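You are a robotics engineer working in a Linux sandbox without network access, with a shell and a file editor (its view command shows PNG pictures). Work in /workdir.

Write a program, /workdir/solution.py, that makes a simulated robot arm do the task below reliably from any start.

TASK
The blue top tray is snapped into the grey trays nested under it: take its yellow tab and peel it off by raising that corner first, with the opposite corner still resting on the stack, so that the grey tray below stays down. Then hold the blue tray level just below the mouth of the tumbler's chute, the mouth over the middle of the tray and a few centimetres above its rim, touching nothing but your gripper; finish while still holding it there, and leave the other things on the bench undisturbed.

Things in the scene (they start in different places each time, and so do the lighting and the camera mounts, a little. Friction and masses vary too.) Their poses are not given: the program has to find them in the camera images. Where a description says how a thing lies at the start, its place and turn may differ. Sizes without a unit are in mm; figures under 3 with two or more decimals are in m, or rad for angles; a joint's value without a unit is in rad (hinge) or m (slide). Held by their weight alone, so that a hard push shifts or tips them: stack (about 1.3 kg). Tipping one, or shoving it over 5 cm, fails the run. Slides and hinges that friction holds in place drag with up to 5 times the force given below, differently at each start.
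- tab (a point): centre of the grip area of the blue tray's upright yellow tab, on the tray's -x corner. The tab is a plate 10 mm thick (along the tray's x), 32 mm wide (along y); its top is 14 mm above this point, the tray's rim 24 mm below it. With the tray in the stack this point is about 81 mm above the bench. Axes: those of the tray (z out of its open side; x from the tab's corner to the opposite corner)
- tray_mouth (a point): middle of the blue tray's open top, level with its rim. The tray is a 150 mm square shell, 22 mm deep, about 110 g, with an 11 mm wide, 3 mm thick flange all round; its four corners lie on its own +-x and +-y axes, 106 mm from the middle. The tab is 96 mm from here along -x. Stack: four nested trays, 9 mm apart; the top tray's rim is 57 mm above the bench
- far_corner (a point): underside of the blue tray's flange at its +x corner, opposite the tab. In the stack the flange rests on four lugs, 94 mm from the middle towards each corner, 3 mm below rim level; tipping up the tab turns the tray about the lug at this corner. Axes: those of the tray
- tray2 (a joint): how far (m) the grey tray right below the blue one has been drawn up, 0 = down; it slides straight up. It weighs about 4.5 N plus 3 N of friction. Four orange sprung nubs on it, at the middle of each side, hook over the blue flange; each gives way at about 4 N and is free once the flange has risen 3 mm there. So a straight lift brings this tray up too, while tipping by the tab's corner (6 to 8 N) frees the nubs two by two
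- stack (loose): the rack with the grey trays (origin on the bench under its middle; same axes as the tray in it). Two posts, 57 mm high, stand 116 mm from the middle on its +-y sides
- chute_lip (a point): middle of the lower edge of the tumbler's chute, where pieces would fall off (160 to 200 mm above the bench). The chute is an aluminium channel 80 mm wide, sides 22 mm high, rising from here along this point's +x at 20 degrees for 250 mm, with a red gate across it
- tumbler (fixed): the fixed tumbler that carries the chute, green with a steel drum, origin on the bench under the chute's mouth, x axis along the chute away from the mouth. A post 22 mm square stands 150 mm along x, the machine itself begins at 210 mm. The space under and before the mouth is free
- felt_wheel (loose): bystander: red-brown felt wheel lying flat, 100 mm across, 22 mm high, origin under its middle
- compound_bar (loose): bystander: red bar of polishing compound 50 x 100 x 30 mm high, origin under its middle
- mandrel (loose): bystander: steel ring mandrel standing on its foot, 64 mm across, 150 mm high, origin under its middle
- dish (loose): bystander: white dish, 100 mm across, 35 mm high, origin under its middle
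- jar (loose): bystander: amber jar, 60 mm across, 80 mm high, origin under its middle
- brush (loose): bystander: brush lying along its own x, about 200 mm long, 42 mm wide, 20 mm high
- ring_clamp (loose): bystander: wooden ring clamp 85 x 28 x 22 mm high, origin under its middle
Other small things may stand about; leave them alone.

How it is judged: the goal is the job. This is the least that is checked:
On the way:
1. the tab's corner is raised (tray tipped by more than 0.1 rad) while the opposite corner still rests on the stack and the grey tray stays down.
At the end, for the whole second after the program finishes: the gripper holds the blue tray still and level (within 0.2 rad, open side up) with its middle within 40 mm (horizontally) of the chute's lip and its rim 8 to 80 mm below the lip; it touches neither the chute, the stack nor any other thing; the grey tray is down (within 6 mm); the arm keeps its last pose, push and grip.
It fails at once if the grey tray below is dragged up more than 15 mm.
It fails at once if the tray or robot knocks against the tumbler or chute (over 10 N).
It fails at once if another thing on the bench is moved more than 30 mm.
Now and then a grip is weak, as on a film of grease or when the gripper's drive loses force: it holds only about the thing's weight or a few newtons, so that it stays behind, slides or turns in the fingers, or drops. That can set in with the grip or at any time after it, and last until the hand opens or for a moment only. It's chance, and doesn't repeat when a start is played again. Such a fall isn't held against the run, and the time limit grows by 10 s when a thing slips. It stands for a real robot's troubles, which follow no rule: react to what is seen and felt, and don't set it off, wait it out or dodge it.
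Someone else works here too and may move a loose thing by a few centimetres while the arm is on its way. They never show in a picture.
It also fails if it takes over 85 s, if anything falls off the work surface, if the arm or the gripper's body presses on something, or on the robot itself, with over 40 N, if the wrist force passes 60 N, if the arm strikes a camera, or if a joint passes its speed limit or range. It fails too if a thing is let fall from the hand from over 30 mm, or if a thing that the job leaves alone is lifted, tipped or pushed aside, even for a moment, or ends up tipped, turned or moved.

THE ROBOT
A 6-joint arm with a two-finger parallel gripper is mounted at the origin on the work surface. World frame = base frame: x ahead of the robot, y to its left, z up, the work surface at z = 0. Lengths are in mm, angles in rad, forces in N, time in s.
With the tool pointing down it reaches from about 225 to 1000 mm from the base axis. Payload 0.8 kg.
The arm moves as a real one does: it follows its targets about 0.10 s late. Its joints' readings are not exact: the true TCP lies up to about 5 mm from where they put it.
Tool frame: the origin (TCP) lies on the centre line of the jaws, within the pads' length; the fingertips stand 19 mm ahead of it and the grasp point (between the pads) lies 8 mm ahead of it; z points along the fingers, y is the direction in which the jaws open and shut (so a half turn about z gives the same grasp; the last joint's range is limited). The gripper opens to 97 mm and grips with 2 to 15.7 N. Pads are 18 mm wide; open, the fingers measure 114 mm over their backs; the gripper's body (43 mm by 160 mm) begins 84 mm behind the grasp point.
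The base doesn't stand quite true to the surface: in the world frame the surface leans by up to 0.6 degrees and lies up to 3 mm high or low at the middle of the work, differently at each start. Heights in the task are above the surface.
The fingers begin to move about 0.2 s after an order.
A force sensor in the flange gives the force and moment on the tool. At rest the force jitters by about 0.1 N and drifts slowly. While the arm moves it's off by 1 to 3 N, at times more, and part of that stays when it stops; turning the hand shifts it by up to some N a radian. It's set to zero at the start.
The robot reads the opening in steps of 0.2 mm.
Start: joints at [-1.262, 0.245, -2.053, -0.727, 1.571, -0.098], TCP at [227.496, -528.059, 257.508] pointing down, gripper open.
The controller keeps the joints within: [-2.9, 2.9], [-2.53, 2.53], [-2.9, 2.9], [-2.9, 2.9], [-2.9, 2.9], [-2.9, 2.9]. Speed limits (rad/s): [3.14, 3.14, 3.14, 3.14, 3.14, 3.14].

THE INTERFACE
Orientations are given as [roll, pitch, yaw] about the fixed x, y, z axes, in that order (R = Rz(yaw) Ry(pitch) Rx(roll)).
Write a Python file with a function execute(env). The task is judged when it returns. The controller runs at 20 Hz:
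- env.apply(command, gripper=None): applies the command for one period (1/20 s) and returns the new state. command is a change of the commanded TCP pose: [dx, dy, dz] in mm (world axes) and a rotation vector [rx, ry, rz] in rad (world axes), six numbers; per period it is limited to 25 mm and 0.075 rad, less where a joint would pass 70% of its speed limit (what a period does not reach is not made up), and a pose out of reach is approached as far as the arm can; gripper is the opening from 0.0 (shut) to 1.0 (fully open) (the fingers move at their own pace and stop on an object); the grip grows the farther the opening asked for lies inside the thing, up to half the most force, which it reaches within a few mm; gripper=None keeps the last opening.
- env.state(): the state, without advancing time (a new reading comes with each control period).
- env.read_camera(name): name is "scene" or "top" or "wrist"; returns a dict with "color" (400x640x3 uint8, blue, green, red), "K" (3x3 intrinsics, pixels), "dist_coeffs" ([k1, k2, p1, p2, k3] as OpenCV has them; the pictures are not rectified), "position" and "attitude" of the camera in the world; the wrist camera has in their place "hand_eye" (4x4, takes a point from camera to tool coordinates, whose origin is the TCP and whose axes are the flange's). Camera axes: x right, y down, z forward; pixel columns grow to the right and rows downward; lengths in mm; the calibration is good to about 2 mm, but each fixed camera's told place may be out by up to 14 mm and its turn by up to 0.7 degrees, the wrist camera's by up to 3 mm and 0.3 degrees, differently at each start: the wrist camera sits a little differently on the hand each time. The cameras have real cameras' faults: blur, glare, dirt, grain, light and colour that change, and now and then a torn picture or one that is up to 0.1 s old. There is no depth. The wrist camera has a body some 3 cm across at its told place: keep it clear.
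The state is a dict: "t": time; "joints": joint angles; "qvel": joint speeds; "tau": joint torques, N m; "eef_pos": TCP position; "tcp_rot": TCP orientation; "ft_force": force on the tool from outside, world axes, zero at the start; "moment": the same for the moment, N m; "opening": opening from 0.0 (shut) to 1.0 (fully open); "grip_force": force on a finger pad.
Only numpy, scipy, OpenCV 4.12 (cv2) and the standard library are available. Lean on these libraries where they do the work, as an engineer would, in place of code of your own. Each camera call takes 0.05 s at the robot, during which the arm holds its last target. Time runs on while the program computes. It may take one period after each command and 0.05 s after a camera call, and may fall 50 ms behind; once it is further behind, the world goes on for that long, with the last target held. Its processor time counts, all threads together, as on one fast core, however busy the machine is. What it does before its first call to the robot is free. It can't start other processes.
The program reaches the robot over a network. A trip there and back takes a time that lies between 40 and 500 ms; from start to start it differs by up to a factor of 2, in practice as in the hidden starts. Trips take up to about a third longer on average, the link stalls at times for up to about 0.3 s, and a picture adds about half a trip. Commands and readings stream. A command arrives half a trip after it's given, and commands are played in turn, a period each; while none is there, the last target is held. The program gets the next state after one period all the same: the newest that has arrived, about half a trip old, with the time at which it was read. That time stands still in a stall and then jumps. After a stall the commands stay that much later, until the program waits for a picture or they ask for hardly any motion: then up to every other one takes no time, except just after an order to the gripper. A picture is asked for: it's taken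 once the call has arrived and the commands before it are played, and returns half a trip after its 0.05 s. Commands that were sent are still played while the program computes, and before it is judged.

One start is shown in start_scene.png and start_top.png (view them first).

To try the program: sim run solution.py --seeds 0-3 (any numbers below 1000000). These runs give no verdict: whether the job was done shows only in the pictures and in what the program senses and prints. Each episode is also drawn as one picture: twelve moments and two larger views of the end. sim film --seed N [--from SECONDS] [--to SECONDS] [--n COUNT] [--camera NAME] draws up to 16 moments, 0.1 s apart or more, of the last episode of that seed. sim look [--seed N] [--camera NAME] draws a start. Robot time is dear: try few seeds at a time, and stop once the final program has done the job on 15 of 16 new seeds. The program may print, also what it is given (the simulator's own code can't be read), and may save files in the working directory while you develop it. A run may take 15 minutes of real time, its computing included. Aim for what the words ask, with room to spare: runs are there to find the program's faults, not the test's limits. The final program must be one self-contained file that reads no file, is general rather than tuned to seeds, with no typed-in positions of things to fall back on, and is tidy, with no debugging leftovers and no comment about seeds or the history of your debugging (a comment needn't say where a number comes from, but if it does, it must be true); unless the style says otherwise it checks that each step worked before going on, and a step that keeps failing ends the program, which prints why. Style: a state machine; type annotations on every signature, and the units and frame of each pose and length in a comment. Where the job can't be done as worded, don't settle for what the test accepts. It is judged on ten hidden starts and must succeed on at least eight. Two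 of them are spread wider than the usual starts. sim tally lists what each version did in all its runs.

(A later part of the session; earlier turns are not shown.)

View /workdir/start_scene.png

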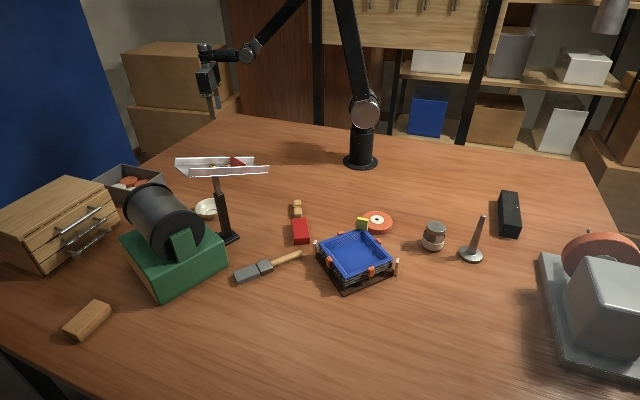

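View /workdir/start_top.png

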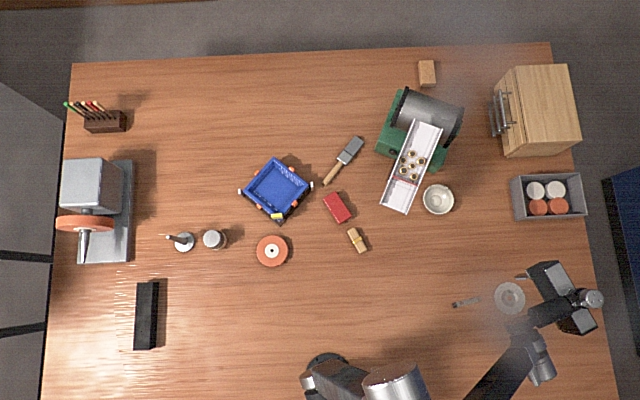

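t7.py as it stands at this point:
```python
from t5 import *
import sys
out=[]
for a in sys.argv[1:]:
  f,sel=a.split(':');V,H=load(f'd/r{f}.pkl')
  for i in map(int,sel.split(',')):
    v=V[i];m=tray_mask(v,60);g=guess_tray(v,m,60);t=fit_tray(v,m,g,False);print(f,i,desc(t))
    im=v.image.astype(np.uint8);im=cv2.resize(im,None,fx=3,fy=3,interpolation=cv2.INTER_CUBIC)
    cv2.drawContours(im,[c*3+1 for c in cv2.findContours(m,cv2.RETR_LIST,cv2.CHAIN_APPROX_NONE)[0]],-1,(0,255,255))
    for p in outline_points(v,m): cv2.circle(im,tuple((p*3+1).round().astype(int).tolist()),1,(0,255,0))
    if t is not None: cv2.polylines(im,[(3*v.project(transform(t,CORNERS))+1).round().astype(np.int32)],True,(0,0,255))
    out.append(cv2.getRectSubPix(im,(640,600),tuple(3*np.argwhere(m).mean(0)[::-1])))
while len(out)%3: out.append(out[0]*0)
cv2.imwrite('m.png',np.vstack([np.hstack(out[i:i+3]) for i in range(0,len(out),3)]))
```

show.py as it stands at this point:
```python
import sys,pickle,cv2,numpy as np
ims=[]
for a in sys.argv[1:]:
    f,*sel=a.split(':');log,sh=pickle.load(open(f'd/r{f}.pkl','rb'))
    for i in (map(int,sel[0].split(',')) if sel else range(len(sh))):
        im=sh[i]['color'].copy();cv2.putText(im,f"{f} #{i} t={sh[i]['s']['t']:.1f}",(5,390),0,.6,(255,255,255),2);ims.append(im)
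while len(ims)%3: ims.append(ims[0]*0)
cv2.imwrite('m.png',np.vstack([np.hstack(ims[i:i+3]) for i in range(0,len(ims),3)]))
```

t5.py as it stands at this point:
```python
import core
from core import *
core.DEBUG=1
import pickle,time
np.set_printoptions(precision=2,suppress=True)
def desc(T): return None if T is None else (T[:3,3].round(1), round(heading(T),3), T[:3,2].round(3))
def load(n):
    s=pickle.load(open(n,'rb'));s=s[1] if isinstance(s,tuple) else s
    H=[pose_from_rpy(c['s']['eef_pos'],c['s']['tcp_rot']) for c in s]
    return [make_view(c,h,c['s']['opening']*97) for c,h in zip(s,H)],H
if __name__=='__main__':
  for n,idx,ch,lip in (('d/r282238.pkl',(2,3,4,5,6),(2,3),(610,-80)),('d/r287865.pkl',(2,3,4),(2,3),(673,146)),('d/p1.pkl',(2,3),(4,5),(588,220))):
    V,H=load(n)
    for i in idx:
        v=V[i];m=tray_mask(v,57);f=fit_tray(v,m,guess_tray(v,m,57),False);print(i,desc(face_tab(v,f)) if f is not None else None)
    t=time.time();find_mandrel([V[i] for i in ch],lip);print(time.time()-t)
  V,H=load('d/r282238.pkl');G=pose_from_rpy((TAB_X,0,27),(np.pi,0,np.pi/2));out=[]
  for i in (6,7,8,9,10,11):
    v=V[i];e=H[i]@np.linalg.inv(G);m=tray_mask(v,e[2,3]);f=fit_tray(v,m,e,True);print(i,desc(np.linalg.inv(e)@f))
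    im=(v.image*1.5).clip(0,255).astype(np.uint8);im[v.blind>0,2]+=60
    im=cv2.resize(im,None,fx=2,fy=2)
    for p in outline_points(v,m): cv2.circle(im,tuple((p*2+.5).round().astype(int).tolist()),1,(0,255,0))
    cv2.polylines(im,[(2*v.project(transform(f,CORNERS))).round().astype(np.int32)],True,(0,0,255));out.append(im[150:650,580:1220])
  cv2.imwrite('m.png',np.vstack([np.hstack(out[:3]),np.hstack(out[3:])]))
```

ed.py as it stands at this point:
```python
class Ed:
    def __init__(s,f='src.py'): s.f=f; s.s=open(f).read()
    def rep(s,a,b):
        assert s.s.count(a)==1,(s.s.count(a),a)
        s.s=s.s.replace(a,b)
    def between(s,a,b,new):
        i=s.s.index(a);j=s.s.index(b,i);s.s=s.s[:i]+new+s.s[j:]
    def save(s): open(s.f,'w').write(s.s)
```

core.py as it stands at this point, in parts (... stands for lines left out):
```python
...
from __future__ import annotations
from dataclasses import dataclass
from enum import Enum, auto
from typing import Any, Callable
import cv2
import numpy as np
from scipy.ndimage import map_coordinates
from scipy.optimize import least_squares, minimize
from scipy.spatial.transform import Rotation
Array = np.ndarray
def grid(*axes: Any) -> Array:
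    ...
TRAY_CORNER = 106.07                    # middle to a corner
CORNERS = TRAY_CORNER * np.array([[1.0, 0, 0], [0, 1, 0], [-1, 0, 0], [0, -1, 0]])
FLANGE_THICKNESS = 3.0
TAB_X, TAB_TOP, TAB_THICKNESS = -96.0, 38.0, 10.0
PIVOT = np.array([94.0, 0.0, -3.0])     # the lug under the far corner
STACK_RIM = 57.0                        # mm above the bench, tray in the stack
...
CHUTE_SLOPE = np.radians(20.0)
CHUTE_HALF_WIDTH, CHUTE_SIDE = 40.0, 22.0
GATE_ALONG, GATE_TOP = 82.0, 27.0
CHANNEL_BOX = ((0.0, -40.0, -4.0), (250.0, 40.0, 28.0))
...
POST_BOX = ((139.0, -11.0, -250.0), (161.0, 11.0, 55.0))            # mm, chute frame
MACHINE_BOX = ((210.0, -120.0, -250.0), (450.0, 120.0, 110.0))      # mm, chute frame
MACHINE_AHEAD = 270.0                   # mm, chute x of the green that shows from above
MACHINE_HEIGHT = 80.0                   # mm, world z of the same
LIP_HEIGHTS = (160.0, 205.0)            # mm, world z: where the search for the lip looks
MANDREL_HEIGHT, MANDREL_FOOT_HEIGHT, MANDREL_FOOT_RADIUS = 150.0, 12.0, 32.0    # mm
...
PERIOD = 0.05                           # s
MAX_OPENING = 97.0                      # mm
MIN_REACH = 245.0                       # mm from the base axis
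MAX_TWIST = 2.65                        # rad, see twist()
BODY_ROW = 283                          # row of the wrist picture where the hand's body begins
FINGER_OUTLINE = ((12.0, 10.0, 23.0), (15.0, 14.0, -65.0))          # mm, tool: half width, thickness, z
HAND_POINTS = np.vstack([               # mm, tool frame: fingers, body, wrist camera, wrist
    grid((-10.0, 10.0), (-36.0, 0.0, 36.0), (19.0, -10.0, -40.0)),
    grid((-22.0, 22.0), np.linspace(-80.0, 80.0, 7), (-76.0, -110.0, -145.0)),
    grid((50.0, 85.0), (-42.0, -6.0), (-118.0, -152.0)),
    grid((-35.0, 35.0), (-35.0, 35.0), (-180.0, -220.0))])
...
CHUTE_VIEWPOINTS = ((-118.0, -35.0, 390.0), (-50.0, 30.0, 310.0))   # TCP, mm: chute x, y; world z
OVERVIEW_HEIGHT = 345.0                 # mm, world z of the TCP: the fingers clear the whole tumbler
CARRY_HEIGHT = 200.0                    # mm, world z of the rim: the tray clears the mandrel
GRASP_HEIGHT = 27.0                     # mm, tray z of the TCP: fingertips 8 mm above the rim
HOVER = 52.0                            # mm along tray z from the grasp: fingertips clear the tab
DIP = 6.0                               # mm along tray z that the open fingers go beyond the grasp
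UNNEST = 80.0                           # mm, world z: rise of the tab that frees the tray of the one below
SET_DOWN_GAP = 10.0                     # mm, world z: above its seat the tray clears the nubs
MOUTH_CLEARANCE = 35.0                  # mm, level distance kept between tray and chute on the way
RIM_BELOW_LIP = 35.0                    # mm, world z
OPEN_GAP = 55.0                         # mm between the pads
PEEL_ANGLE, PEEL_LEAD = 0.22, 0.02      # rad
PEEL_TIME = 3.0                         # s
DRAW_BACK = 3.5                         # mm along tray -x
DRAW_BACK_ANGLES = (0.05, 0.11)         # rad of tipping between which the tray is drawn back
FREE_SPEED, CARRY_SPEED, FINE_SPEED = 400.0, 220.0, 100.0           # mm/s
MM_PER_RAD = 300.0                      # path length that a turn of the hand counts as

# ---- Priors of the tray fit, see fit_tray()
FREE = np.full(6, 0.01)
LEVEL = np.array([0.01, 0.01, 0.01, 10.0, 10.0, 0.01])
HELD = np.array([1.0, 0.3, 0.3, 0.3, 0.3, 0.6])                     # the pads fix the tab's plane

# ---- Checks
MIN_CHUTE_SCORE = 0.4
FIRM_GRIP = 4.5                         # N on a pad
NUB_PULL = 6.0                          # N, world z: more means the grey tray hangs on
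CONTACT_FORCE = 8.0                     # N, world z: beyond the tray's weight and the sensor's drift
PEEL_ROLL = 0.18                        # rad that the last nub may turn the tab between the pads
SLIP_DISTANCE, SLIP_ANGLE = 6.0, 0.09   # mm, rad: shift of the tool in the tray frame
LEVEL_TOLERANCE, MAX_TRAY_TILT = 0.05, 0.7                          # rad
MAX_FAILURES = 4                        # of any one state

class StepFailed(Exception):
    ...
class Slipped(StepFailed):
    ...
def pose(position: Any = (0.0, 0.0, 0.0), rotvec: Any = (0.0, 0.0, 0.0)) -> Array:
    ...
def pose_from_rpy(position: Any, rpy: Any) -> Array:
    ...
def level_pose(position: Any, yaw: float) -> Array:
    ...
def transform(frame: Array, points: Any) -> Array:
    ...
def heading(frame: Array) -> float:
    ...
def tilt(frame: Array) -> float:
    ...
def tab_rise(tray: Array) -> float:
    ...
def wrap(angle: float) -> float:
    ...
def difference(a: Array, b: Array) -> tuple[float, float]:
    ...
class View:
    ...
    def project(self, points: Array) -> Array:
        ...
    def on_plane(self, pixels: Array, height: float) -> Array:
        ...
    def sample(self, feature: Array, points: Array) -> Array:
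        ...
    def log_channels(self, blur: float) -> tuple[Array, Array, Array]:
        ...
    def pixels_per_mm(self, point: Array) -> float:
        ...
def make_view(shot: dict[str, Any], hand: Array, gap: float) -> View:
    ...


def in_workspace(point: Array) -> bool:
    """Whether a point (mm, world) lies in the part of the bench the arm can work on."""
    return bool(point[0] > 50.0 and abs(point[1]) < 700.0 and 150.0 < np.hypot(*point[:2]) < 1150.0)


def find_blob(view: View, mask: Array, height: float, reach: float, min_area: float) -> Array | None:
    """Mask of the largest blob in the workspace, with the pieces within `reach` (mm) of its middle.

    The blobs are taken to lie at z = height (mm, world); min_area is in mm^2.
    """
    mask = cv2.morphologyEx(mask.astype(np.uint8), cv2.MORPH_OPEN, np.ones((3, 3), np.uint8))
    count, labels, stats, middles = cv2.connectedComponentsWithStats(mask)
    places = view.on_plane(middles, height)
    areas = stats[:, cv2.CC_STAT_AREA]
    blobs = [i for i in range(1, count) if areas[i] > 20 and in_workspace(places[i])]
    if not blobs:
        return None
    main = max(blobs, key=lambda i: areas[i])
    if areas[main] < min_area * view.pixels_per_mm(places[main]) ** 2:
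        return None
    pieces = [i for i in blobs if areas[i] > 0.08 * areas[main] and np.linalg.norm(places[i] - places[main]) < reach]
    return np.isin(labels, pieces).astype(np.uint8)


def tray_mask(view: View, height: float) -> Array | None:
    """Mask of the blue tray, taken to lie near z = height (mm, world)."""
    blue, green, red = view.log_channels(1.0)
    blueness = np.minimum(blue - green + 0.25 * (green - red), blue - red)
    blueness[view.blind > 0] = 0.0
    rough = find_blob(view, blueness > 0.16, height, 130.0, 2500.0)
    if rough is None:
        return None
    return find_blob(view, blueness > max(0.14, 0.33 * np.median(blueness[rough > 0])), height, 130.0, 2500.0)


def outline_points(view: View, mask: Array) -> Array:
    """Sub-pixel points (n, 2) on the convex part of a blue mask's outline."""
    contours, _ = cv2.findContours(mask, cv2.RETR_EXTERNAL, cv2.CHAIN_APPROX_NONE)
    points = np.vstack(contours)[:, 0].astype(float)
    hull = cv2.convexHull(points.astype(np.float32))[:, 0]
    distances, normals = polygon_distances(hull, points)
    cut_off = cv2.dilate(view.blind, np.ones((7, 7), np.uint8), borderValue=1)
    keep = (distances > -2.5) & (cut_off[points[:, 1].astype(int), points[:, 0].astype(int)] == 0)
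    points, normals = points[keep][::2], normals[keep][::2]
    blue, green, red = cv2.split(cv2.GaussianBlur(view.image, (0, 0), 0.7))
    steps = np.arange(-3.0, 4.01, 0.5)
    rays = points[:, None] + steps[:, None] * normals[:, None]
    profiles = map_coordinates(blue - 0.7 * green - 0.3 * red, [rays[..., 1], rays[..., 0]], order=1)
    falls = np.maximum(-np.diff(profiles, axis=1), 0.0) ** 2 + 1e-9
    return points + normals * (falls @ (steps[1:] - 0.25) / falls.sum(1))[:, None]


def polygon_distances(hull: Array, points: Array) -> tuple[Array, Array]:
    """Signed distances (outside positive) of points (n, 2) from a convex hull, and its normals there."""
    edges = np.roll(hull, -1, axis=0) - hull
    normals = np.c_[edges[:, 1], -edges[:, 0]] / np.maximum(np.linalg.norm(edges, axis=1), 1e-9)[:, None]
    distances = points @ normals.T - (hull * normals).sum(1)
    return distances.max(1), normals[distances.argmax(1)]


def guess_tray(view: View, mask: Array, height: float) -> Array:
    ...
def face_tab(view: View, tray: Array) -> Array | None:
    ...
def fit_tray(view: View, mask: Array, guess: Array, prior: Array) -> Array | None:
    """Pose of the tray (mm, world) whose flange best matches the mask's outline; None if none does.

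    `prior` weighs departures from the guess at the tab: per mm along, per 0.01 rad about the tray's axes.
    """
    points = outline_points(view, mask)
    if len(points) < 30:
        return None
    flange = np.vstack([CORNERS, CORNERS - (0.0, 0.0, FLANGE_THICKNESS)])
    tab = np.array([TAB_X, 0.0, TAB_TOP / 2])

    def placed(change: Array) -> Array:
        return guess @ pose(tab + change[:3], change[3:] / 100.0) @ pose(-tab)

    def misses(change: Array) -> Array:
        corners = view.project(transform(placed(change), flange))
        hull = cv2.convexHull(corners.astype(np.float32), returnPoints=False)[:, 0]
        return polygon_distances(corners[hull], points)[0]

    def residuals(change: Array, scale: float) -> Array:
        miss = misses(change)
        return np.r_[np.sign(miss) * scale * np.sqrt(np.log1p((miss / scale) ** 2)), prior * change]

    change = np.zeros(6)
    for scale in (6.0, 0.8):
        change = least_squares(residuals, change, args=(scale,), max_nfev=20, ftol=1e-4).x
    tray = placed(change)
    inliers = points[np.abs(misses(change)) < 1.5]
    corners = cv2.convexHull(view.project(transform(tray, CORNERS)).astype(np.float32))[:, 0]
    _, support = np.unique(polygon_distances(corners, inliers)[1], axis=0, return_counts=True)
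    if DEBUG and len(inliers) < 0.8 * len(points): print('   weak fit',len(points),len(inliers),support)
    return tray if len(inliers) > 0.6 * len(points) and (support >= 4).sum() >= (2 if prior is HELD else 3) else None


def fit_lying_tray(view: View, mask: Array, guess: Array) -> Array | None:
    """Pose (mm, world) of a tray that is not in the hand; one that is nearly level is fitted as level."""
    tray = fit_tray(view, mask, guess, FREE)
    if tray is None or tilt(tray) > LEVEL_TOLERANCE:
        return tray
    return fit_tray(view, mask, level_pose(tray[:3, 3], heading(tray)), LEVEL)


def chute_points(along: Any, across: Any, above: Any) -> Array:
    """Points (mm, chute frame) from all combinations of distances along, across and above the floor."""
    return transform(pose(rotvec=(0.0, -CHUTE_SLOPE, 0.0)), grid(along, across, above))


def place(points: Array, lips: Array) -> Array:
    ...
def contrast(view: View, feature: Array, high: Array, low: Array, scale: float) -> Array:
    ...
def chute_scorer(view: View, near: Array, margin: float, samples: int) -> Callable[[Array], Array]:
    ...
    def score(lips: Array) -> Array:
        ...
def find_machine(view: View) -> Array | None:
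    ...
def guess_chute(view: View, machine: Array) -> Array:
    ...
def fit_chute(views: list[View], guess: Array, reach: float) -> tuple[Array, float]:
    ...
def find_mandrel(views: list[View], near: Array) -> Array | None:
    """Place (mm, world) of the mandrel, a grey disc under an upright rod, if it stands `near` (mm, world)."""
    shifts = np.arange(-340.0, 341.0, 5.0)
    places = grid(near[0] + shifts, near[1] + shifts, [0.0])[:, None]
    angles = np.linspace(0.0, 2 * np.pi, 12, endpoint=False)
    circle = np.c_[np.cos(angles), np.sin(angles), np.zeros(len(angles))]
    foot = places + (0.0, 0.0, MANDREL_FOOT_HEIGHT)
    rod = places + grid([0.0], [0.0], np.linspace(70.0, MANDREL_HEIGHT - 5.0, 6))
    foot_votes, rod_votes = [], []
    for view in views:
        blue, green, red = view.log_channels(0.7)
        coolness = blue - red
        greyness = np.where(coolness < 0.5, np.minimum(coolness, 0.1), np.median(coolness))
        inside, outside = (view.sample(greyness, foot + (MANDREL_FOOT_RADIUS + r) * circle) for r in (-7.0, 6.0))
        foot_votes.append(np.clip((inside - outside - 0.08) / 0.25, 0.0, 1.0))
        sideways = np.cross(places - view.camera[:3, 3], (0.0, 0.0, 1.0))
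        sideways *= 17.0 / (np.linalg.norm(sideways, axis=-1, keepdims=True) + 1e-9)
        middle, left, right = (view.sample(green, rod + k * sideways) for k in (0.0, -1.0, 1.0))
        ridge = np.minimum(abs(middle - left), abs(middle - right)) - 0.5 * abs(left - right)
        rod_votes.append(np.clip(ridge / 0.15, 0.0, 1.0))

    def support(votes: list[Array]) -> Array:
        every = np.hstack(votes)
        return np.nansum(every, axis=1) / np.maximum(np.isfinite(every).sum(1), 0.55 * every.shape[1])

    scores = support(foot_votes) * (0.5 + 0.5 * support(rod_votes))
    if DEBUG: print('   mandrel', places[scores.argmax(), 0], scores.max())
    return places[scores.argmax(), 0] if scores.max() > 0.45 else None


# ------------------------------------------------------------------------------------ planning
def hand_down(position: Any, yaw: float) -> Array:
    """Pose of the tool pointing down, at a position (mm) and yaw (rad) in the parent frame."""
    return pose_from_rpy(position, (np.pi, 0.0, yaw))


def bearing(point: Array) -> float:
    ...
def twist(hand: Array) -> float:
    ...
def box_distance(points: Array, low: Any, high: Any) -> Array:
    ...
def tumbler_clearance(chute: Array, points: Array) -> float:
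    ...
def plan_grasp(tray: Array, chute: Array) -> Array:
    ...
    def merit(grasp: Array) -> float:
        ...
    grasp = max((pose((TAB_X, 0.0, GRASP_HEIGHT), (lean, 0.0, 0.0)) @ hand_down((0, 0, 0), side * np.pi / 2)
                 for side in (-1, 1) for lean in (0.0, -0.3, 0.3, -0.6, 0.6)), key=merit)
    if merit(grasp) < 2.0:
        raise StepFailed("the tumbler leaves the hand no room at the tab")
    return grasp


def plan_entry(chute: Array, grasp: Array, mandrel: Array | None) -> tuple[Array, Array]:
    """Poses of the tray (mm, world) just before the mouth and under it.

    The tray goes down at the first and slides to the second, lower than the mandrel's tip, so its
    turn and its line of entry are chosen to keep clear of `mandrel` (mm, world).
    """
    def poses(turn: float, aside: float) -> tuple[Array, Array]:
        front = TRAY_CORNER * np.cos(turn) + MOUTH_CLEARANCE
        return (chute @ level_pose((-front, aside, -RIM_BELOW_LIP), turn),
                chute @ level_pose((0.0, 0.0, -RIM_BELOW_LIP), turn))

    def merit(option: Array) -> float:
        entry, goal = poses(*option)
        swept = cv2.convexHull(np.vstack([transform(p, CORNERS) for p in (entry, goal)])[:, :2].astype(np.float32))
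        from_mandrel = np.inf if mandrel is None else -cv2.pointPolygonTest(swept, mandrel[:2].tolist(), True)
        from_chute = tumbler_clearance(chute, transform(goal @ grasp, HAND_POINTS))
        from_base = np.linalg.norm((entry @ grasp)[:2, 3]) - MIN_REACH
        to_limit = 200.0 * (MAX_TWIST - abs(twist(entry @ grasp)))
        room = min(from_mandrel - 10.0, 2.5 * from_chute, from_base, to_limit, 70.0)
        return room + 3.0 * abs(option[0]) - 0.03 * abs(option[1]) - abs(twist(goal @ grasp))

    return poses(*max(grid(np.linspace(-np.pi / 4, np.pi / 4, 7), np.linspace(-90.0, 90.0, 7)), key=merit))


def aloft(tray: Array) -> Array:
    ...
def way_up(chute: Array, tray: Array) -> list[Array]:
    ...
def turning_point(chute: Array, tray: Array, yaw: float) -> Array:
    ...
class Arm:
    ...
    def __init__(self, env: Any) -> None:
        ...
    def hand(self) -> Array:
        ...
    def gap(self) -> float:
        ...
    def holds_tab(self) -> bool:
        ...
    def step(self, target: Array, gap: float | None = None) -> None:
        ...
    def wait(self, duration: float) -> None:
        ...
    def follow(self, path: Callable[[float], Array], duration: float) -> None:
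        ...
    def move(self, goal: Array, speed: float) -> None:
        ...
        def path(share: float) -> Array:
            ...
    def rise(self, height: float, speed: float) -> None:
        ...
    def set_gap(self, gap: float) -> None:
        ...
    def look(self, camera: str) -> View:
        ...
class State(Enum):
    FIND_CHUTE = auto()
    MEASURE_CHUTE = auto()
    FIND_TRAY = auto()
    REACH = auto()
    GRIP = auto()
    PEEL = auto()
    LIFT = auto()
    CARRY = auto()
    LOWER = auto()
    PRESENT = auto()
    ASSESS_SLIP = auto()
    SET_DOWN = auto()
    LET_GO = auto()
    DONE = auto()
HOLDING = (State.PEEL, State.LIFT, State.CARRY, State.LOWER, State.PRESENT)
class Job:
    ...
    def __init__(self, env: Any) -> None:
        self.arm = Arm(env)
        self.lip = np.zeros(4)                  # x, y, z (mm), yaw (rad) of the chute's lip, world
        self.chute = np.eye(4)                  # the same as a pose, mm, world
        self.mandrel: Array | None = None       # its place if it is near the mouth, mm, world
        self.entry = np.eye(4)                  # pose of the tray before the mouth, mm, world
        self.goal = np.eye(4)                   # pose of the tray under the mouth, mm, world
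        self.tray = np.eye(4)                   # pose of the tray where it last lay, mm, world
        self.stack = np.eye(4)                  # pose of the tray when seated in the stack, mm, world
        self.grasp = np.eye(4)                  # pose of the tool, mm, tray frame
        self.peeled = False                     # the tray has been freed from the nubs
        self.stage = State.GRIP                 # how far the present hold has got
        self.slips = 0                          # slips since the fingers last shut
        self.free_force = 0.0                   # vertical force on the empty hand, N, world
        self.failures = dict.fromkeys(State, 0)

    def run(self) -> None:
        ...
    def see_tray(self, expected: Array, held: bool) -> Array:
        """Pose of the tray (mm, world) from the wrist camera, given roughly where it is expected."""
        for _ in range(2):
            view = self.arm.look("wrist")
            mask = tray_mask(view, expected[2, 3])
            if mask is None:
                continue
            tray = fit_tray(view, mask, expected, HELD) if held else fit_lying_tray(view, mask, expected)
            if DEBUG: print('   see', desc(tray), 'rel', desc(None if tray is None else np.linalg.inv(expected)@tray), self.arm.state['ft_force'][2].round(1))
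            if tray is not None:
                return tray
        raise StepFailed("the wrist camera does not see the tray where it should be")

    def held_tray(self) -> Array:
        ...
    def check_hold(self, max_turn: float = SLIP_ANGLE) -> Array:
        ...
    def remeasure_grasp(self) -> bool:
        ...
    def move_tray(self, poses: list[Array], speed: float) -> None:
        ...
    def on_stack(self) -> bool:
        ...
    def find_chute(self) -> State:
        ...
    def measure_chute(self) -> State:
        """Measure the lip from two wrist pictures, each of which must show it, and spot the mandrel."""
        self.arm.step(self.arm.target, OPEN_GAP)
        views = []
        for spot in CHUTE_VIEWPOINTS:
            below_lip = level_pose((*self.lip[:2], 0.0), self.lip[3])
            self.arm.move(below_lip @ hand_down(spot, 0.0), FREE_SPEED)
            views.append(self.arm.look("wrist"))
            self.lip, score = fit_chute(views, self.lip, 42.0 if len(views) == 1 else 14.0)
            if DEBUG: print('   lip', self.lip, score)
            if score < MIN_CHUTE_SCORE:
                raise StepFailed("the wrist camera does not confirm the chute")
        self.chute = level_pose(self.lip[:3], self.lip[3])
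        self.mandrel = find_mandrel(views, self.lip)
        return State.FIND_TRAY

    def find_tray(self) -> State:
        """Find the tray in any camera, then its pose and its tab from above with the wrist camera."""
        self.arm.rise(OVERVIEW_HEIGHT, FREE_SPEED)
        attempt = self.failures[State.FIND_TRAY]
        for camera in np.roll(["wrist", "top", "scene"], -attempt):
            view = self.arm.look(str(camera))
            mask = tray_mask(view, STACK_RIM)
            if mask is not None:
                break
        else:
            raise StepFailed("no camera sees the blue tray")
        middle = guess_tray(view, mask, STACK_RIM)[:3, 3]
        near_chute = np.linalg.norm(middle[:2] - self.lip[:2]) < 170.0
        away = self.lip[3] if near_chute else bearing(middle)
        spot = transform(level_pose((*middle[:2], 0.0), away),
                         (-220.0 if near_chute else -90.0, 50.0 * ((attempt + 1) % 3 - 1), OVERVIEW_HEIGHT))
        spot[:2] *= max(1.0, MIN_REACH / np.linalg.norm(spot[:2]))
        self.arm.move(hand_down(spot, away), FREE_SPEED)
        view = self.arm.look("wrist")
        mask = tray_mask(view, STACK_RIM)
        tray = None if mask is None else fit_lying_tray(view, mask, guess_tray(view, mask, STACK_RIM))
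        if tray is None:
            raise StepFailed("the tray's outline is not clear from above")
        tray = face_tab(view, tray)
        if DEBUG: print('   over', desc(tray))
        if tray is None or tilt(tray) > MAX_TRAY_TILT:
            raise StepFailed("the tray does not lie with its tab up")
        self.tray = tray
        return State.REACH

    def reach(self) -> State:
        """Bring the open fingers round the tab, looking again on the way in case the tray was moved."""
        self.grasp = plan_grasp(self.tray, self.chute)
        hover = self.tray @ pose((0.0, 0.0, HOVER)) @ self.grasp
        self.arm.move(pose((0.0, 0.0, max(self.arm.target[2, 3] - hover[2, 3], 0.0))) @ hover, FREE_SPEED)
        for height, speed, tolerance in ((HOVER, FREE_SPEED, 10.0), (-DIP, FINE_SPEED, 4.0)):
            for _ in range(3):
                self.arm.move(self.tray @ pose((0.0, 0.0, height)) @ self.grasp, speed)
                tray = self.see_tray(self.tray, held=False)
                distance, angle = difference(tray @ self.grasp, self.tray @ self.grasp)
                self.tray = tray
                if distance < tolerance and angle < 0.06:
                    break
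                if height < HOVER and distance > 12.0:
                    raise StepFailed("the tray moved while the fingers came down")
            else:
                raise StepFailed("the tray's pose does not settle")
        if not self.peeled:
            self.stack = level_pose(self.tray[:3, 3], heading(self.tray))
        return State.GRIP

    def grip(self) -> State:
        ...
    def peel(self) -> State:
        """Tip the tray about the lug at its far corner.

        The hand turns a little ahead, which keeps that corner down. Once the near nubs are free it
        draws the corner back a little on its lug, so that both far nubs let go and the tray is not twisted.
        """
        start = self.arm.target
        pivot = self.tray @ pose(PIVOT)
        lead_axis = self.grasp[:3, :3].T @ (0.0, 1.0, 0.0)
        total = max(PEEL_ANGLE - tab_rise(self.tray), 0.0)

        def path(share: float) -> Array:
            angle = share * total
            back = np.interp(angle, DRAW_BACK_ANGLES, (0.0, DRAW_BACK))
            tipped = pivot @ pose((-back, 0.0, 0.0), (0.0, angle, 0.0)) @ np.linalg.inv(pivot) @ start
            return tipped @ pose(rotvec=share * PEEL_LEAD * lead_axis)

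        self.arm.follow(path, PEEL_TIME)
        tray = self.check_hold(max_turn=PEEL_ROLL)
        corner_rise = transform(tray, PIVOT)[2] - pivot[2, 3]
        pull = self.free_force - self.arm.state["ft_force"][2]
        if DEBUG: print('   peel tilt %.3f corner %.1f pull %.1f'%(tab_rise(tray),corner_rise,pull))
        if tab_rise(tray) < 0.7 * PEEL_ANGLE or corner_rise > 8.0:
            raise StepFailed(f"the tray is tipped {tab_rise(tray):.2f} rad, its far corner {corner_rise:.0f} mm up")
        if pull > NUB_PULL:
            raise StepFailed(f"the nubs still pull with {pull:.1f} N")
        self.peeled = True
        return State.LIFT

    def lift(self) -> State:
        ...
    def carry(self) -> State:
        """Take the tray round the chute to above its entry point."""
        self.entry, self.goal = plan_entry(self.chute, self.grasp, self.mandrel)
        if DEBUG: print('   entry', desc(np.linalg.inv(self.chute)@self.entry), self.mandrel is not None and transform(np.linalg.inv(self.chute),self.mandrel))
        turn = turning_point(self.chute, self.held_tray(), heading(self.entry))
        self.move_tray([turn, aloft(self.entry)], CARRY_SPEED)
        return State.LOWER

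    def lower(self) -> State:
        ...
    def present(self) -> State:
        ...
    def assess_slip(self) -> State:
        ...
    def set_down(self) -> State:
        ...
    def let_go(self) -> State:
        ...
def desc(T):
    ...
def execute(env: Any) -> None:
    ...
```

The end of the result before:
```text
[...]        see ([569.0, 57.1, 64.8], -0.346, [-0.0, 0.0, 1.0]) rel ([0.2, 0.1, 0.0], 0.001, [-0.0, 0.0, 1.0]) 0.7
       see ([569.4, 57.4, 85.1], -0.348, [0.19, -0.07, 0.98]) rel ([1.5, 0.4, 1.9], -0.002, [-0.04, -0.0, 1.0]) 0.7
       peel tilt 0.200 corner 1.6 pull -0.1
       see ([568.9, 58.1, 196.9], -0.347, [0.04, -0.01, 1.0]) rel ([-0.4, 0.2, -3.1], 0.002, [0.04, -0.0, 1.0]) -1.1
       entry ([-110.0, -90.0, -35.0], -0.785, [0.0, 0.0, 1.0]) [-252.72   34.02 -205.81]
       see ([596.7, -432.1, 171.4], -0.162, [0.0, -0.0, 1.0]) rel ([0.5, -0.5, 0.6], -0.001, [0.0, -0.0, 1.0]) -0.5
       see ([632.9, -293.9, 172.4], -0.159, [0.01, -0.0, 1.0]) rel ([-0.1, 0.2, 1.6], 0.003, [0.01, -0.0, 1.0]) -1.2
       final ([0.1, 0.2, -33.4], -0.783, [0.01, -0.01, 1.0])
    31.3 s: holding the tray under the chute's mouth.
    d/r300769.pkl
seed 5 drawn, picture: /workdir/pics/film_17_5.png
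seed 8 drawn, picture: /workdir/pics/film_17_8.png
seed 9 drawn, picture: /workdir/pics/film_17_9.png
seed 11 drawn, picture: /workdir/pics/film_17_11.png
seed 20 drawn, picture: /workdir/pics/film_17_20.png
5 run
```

```bash
cd /workdir; python3 t7.py 299890:4,5,6,7; cp m.png m2.png; python3 show.py 273445:2,3,4,6,7,8 300769:1,2,8 312056:1,2,8
```

View /workdir/m2.png

View /workdir/m.png

```text
299890 4 (array([564.5, 315.5,  63.6]), 2.046, array([-0.01,  0.01,  1.  ]))
299890 5 (array([548.8, 322.6,  67.2]), 1.969, array([-0.09,  0.13,  0.99]))
299890 6 (array([567.8, 319.9,  56. ]), 2.034, array([-0.03,  0.02,  1.  ]))
   weak fit 128 102 [10 11 31 50]
299890 7 (array([548.2, 324.1,  67.4]), 1.953, array([-0.1 ,  0.15,  0.98]))
```

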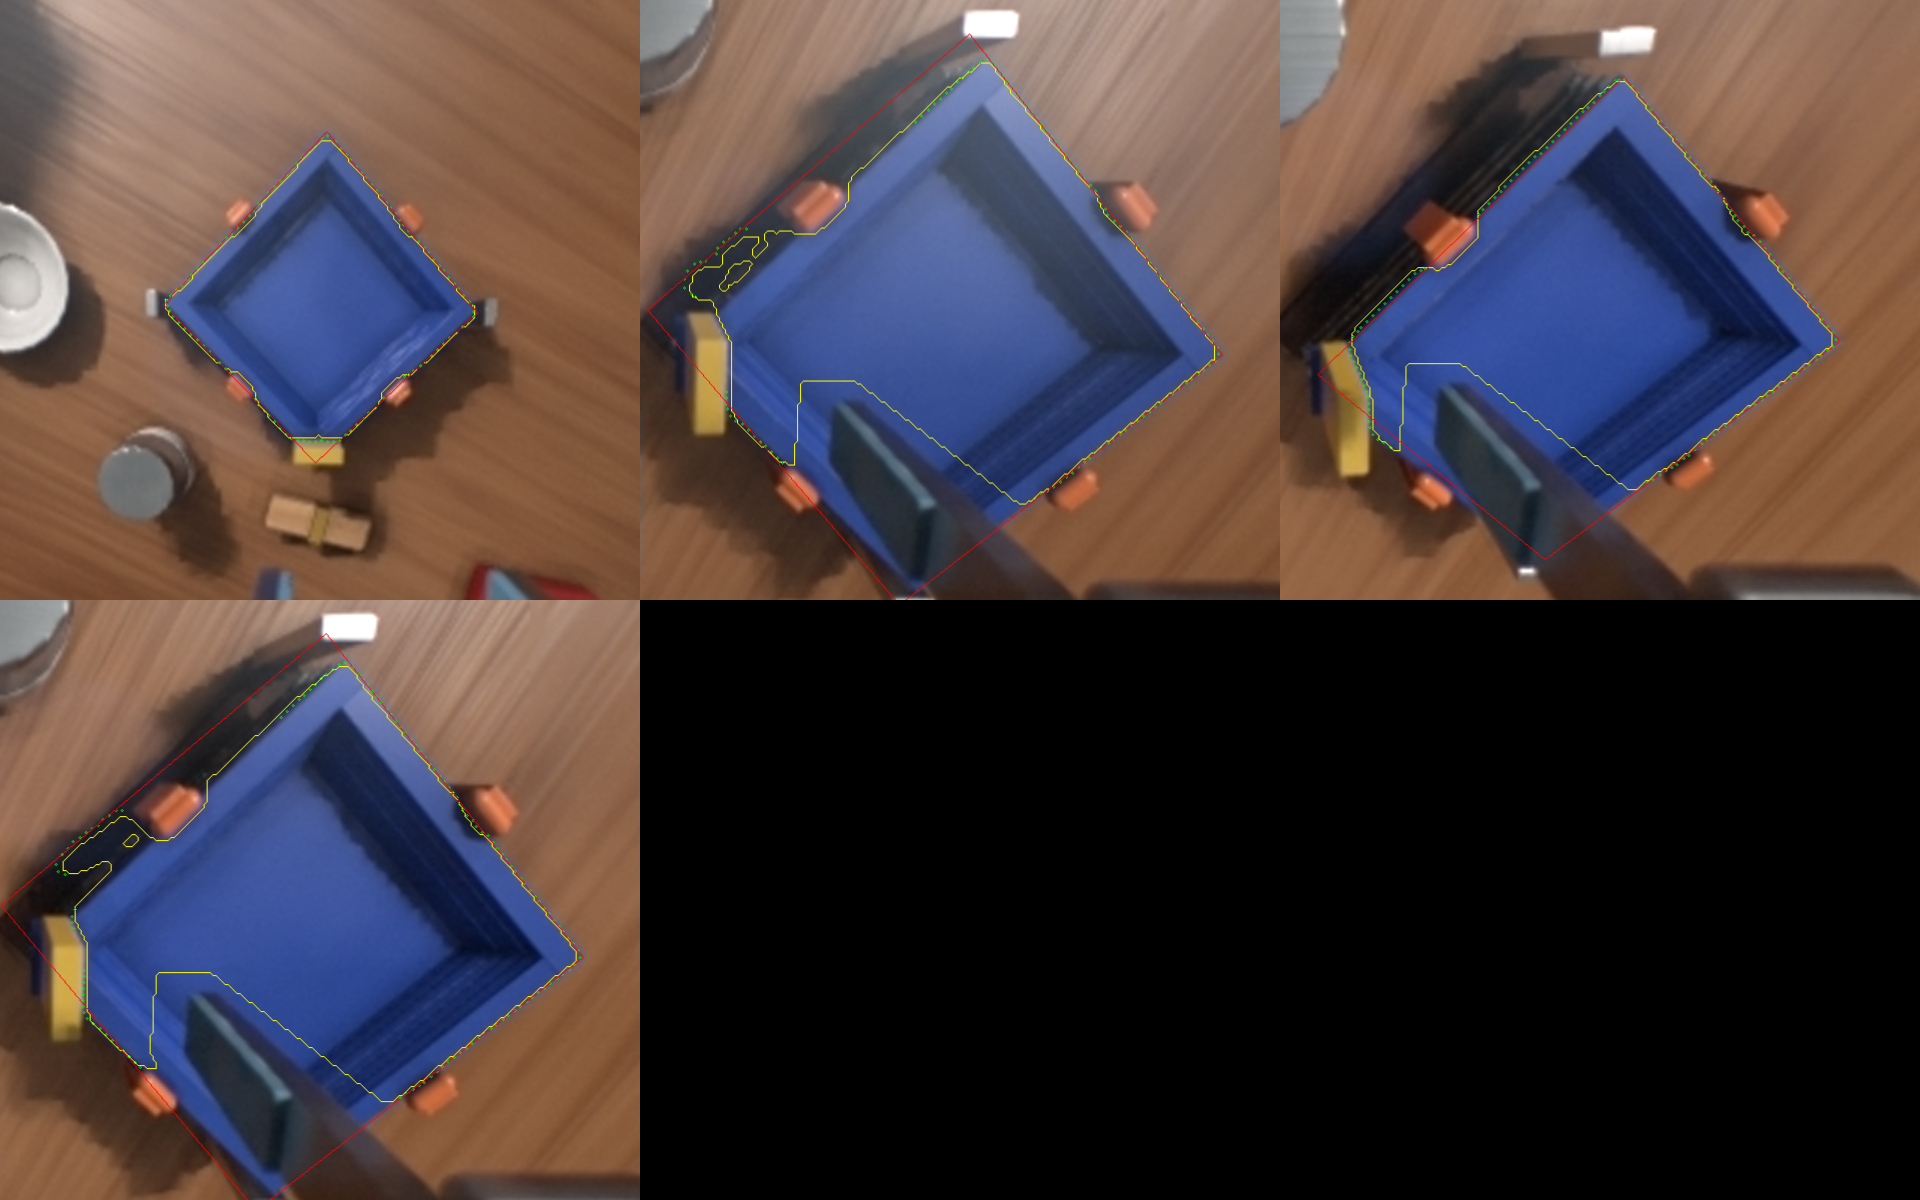

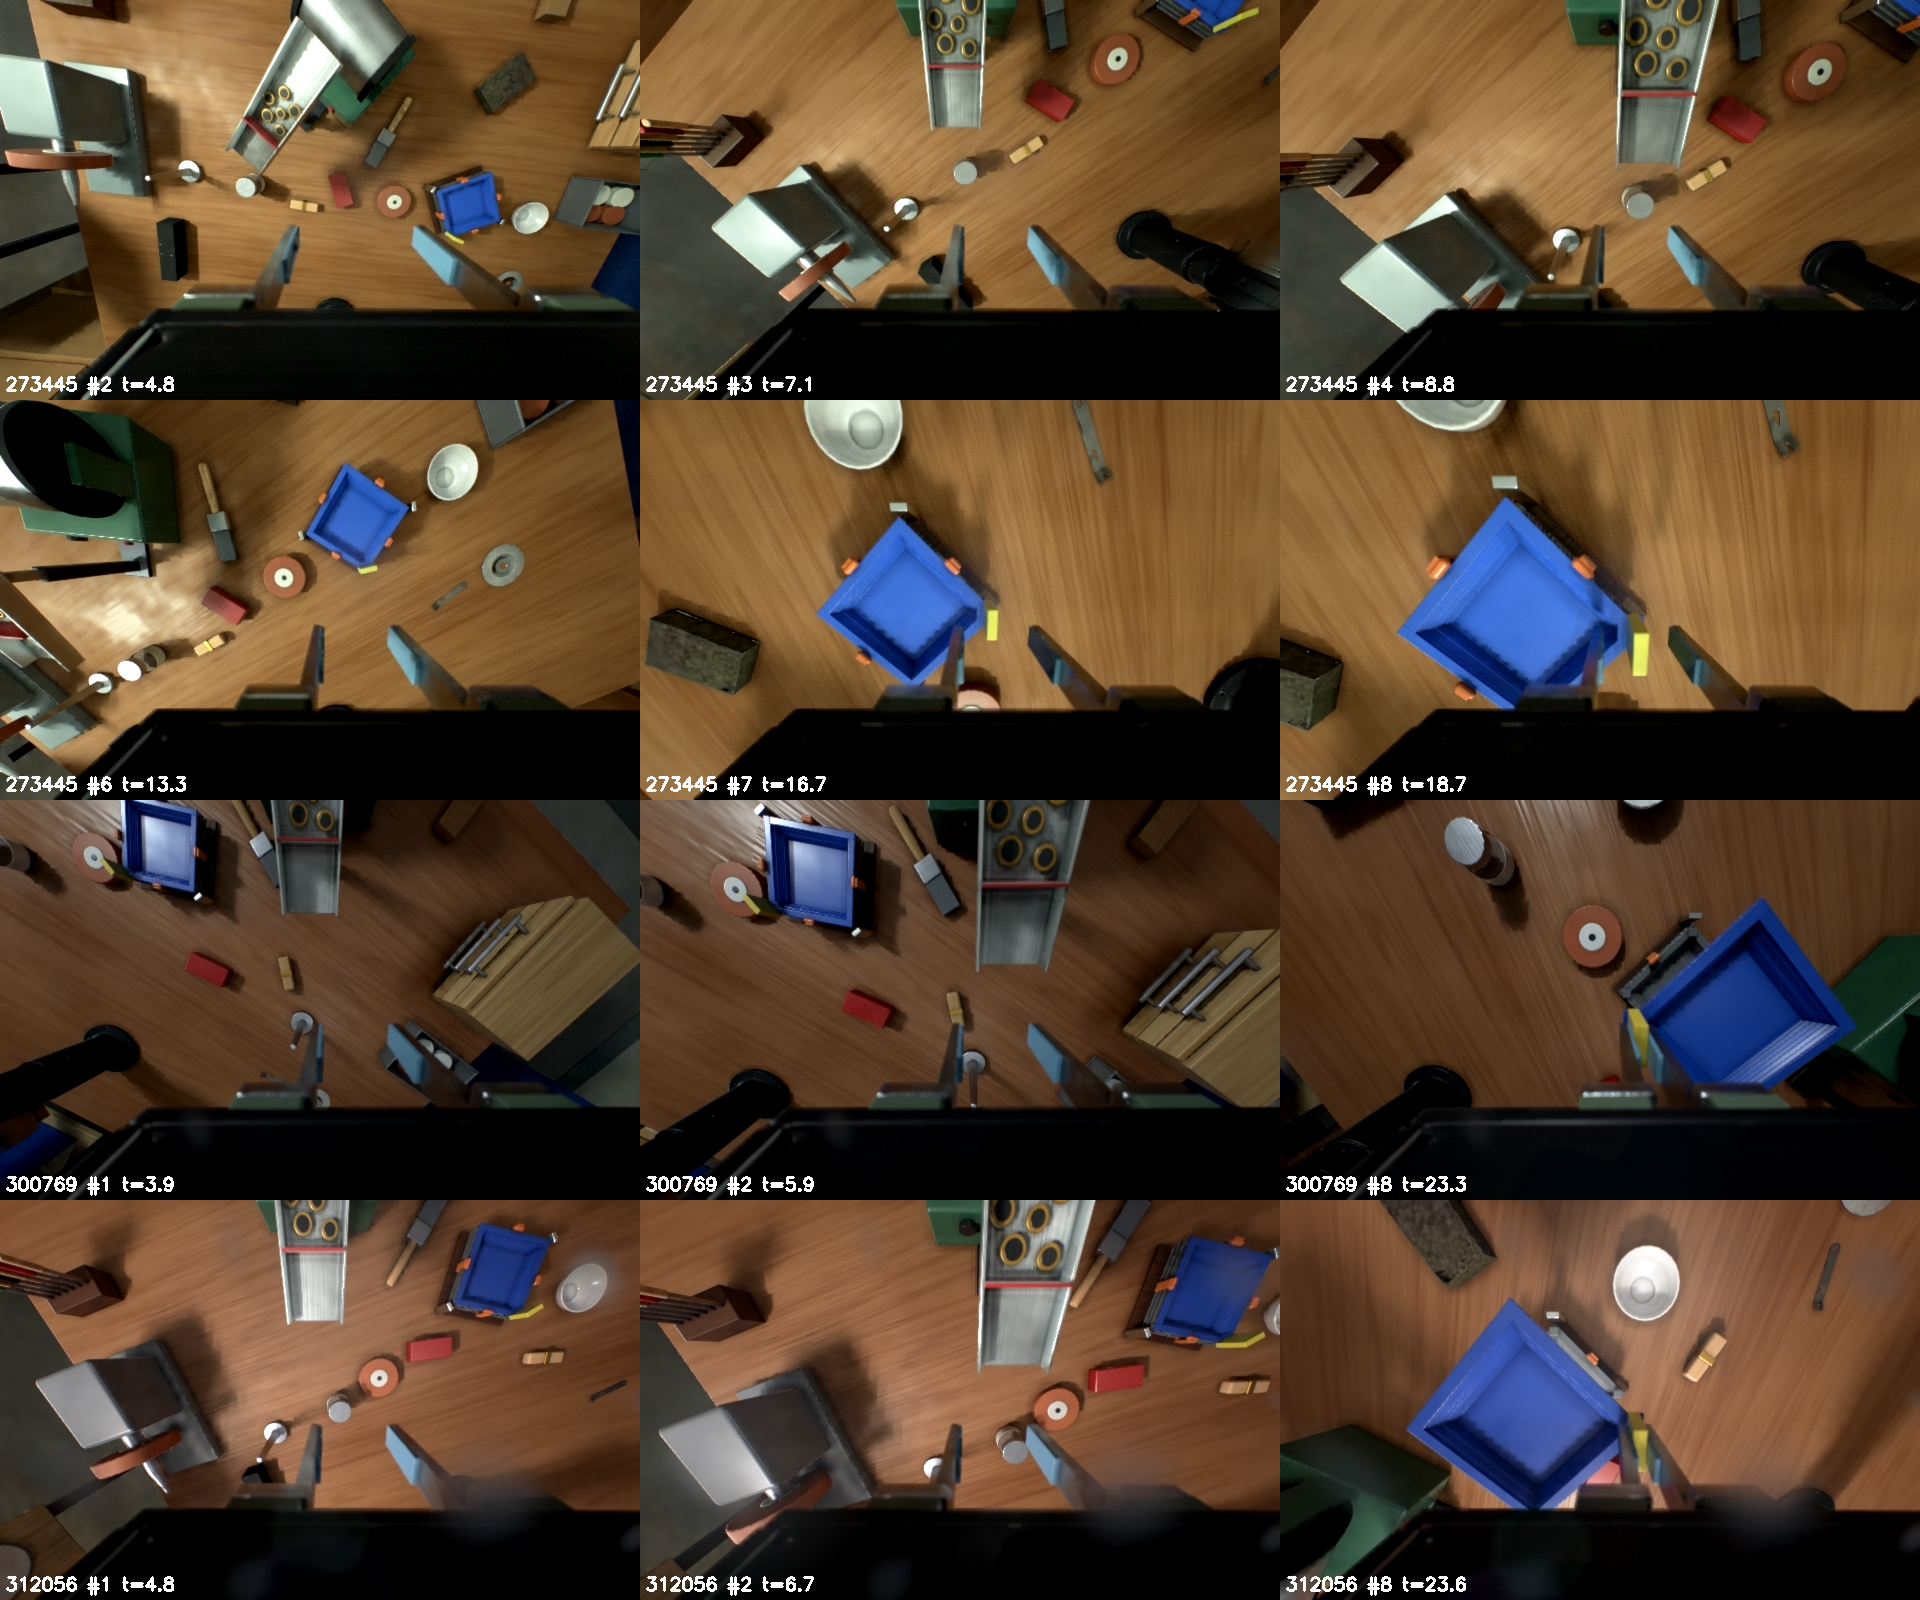

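```bash
cd /workdir; cat > t8.py <<'E'
from t5 import *
import glob
core.DEBUG=0
# refit every near wrist picture from a perturbed start; show the spread per run
for f in sorted(glob.glob('d/r*.pkl')):
    V,H=load(f);sh=pickle.load(open(f,'rb'))[1];row=[]
    for v,h,c in zip(V,H,sh):
        if c['name']!='wrist': continue
        if c['s']['opening']<.3: break
        m=tray_mask(v,60)
        if m is None: continue
        g=guess_tray(v,m,60)
        if np.linalg.norm(g[:2,3]-h[:2,3])>130: continue
        t=fit_tray(v,m,g,FREE);row.append('None' if t is None else '%.0f,%.0f,%.0f/%.2f'%(*t[:3,3],tilt(t)))
    print(f,*row[:7])
E
python3 t8.py; python3 - <<'E'
from ed import *
e=Ed()
e.between("def outline_points","def polygon_distances",'''def outline_points(view: View, mask: Array) -> Array:
    """Sub-pixel points (n, 2) where a blue mask's outline is a sharp edge and lies on its convex hull."""
    points = np.vstack(cv2.findContours(mask, cv2.RETR_EXTERNAL, cv2.CHAIN_APPROX_NONE)[0])[::2, 0]
    cut_off = cv2.dilate(view.blind, np.ones((7, 7), np.uint8), borderValue=1)
    points = points[cut_off[points[:, 1], points[:, 0]] == 0]
    if len(points) < MIN_OUTLINE:
        return points
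    soft = cv2.GaussianBlur(mask.astype(np.float32), (0, 0), 2.0)
    normals = -np.stack([cv2.Sobel(soft, -1, *order)[points[:, 1], points[:, 0]] for order in ((1, 0), (0, 1))], -1)
    normals /= np.linalg.norm(normals, axis=1, keepdims=True) + 1e-9
    blue, green, red = cv2.split(cv2.GaussianBlur(view.image, (0, 0), 0.7))
    steps = np.arange(-4.0, 4.01, 0.5)
    rays = points[:, None] + steps[:, None] * normals[:, None]
    profiles = map_coordinates(blue - 0.7 * green - 0.3 * red, [rays[..., 1], rays[..., 0]], order=1)
    falls = np.maximum(-np.diff(profiles, axis=1), 0.0) + 1e-3
    points = points + normals * (falls ** 2 @ (steps[1:] - 0.25) / (falls ** 2).sum(1))[:, None]
    points = points[falls.max(1) > 0.25 * np.median(falls.max(1))]
    return points[polygon_distances(cv2.convexHull(points.astype(np.float32))[:, 0], points)[0] > -2.5]


''')
e.rep("if len(points) < 30:","if len(points) < MIN_OUTLINE:")
e.rep("MIN_CHUTE_SCORE = 0.4\n","MIN_CHUTE_SCORE = 0.4\nMIN_OUTLINE = 30                        # points on the tray's edge\n")
e.rep("""    return find_blob(view, blueness > max(0.14, 0.33 * np.median(blueness[rough > 0])), height, 130.0, 2500.0)
""","""    excess = cv2.GaussianBlur(view.image @ np.float32([1.0, -0.7, -0.3]), (0, 0), 1.0)
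    is_blue = blueness > max(0.14, 0.33 * np.median(blueness[rough > 0]))
    return find_blob(view, is_blue & (excess > 0.2 * np.median(excess[rough > 0])), height, 130.0, 2500.0)
""")
e.between("def fit_lying_tray","def chute_points",'''def fit_lying_tray(view: View, mask: Array, guess: Array, seated: bool) -> Array | None:
    """Pose (mm, world) of a tray that is not in the hand; one seated or nearly level is fitted as level."""
    tray = guess if seated else fit_tray(view, mask, guess, FREE)
    if tray is None or tilt(tray) > LEVEL_TOLERANCE:
        return tray
    return fit_tray(view, mask, level_pose(tray[:3, 3], heading(tray)), LEVEL)


''')
e.rep("fit_lying_tray(view, mask, guess_tray(view, mask, STACK_RIM))","fit_lying_tray(view, mask, guess_tray(view, mask, STACK_RIM), self.seated)")
e.rep("fit_lying_tray(view, mask, expected)","fit_lying_tray(view, mask, expected, self.seated)")
e.rep("        self.peeled = False ","        self.seated = True                      # the tray has not been pulled at yet\n        self.peeled = False ")
e.rep("        start = self.arm.target\n        pivot","        self.seated = False\n        start = self.arm.target\n        pivot")
e.rep("        if not self.peeled:\n            self.stack","        if self.seated:\n            self.stack")
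# mandrel candidates
e.rep('''-> Array | None:
    """Place (mm, world) of the mandrel, a grey disc under an upright rod, if it stands `near` (mm, world)."""''','''-> Array:
    """Rows of x, y (mm, world) and score (0..1): places `near` (mm, world) with a grey disc under an upright rod."""''')
e.between("    scores = support(foot_votes)","# ------------------------------------------------------------------------------------ planning",'''    scores = (support(foot_votes) * (0.5 + 0.5 * support(rod_votes))).astype(np.float32)
    peaks = (scores == cv2.dilate(scores.reshape(len(shifts), -1), np.ones((15, 15), np.uint8)).ravel()) & (scores > 0.35)
    if DEBUG: print('   mandrel', np.c_[places[peaks, 0, :2], scores[peaks]].round(2).tolist())
    return np.c_[places[peaks, 0, :2], scores[peaks]]


''')
e.rep("mandrel: Array | None) ->","mandrels: Array) ->")
e.rep("`mandrel` (mm, world)","`mandrels`, see find_mandrel()")
e.between("    def merit(option","def aloft",'''    def cost(option: Array) -> float:
        entry, goal = poses(*option)
        swept = cv2.convexHull(np.vstack([transform(p, CORNERS) for p in (entry, goal)])[:, :2].astype(np.float32))
        # (weight, mm by which a wanted clearance is missed)
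        shortfalls = [(score ** 4, 75.0 + cv2.pointPolygonTest(swept, (x, y), True)) for x, y, score in mandrels.tolist()]
        shortfalls += [(10.0, 25.0 - tumbler_clearance(chute, transform(goal @ grasp, HAND_POINTS))),
                       (10.0, MIN_REACH - np.linalg.norm((entry @ grasp)[:2, 3])),
                       (10.0, MM_PER_RAD * (abs(twist(entry @ grasp)) - MAX_TWIST))]
        preference = abs(option[1]) - 60.0 * abs(option[0]) + 15.0 * abs(twist(goal @ grasp))
        return sum(weight * max(miss, 0.0) ** 2 for weight, miss in shortfalls) + preference

    return poses(*min(grid(np.linspace(-np.pi / 4, np.pi / 4, 7), np.linspace(-90.0, 90.0, 7)), key=cost))


''')
e.rep("self.mandrel: Array | None = None       # its place if it is near the mouth, mm, world","self.mandrels = np.zeros((0, 3))        # where the mandrel may stand: x, y (mm, world), score")
e.rep("self.mandrel = find","self.mandrels = find")
e.rep("self.grasp, self.mandrel)","self.grasp, self.mandrels)")
e.rep(", self.mandrel is not None and transform(np.linalg.inv(self.chute),self.mandrel))",", transform(np.linalg.inv(self.chute),self.mandrels)[self.mandrels[:,2]>.55,:2].round().tolist())")
e.save()
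E
echo; python3 t8.py
```

```text
d/r260570.pkl 611,256,69/0.01 610,257,67/0.02 610,257,67/0.02
d/r273445.pkl 473,-321,58/0.01 473,-321,58/0.01 470,-321,59/0.01 471,-321,58/0.01
d/r281876.pkl 622,-153,64/0.03 622,-152,62/0.00 622,-152,62/0.01
d/r282238.pkl 601,147,63/0.00 600,148,61/0.00 601,147,61/0.01
d/r286025.pkl 558,90,63/0.03 557,93,60/0.01 557,93,60/0.03
d/r287865.pkl 534,-248,61/0.05 535,-250,59/0.01 535,-250,59/0.01
d/r289479.pkl 553,188,63/0.03 550,187,62/0.03 550,187,62/0.02
d/r299890.pkl 564,315,64/0.02 549,323,67/0.16 568,320,56/0.03 548,324,67/0.19 563,320,65/0.01 564,315,63/0.02 548,323,67/0.17
d/r300769.pkl 568,56,66/0.02 569,57,64/0.01 569,57,64/0.02
d/r312056.pkl 588,-162,64/0.03 585,-160,61/0.01 586,-160,61/0.00
d/r318496.pkl 557,-146,67/0.02 558,-145,64/0.00 558,-146,66/0.00

d/r260570.pkl 611,257,68/0.02 610,257,66/0.02 610,257,67/0.02
d/r273445.pkl 473,-321,58/0.01 473,-321,58/0.01 471,-321,58/0.01 471,-321,58/0.01
d/r281876.pkl 622,-153,63/0.03 622,-152,62/0.00 622,-152,62/0.01
d/r282238.pkl 602,147,62/0.00 600,147,61/0.01 601,147,61/0.01
d/r286025.pkl 558,90,62/0.02 557,93,60/0.01 557,93,60/0.03
d/r287865.pkl 534,-248,61/0.05 535,-250,59/0.01 535,-250,59/0.01
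d/r289479.pkl 553,188,63/0.04 550,187,61/0.03 550,187,61/0.02
d/r299890.pkl 565,315,63/0.02 563,318,60/0.00 569,320,55/0.04 564,318,61/0.00 564,320,64/0.01 565,316,62/0.02 563,318,60/0.01
d/r300769.pkl 569,57,65/0.02 569,57,64/0.01 569,57,64/0.02
d/r312056.pkl 588,-161,64/0.03 585,-160,61/0.01 586,-160,61/0.01
d/r318496.pkl 557,-147,66/0.02 558,-145,64/0.00 558,-146,66/0.00
```

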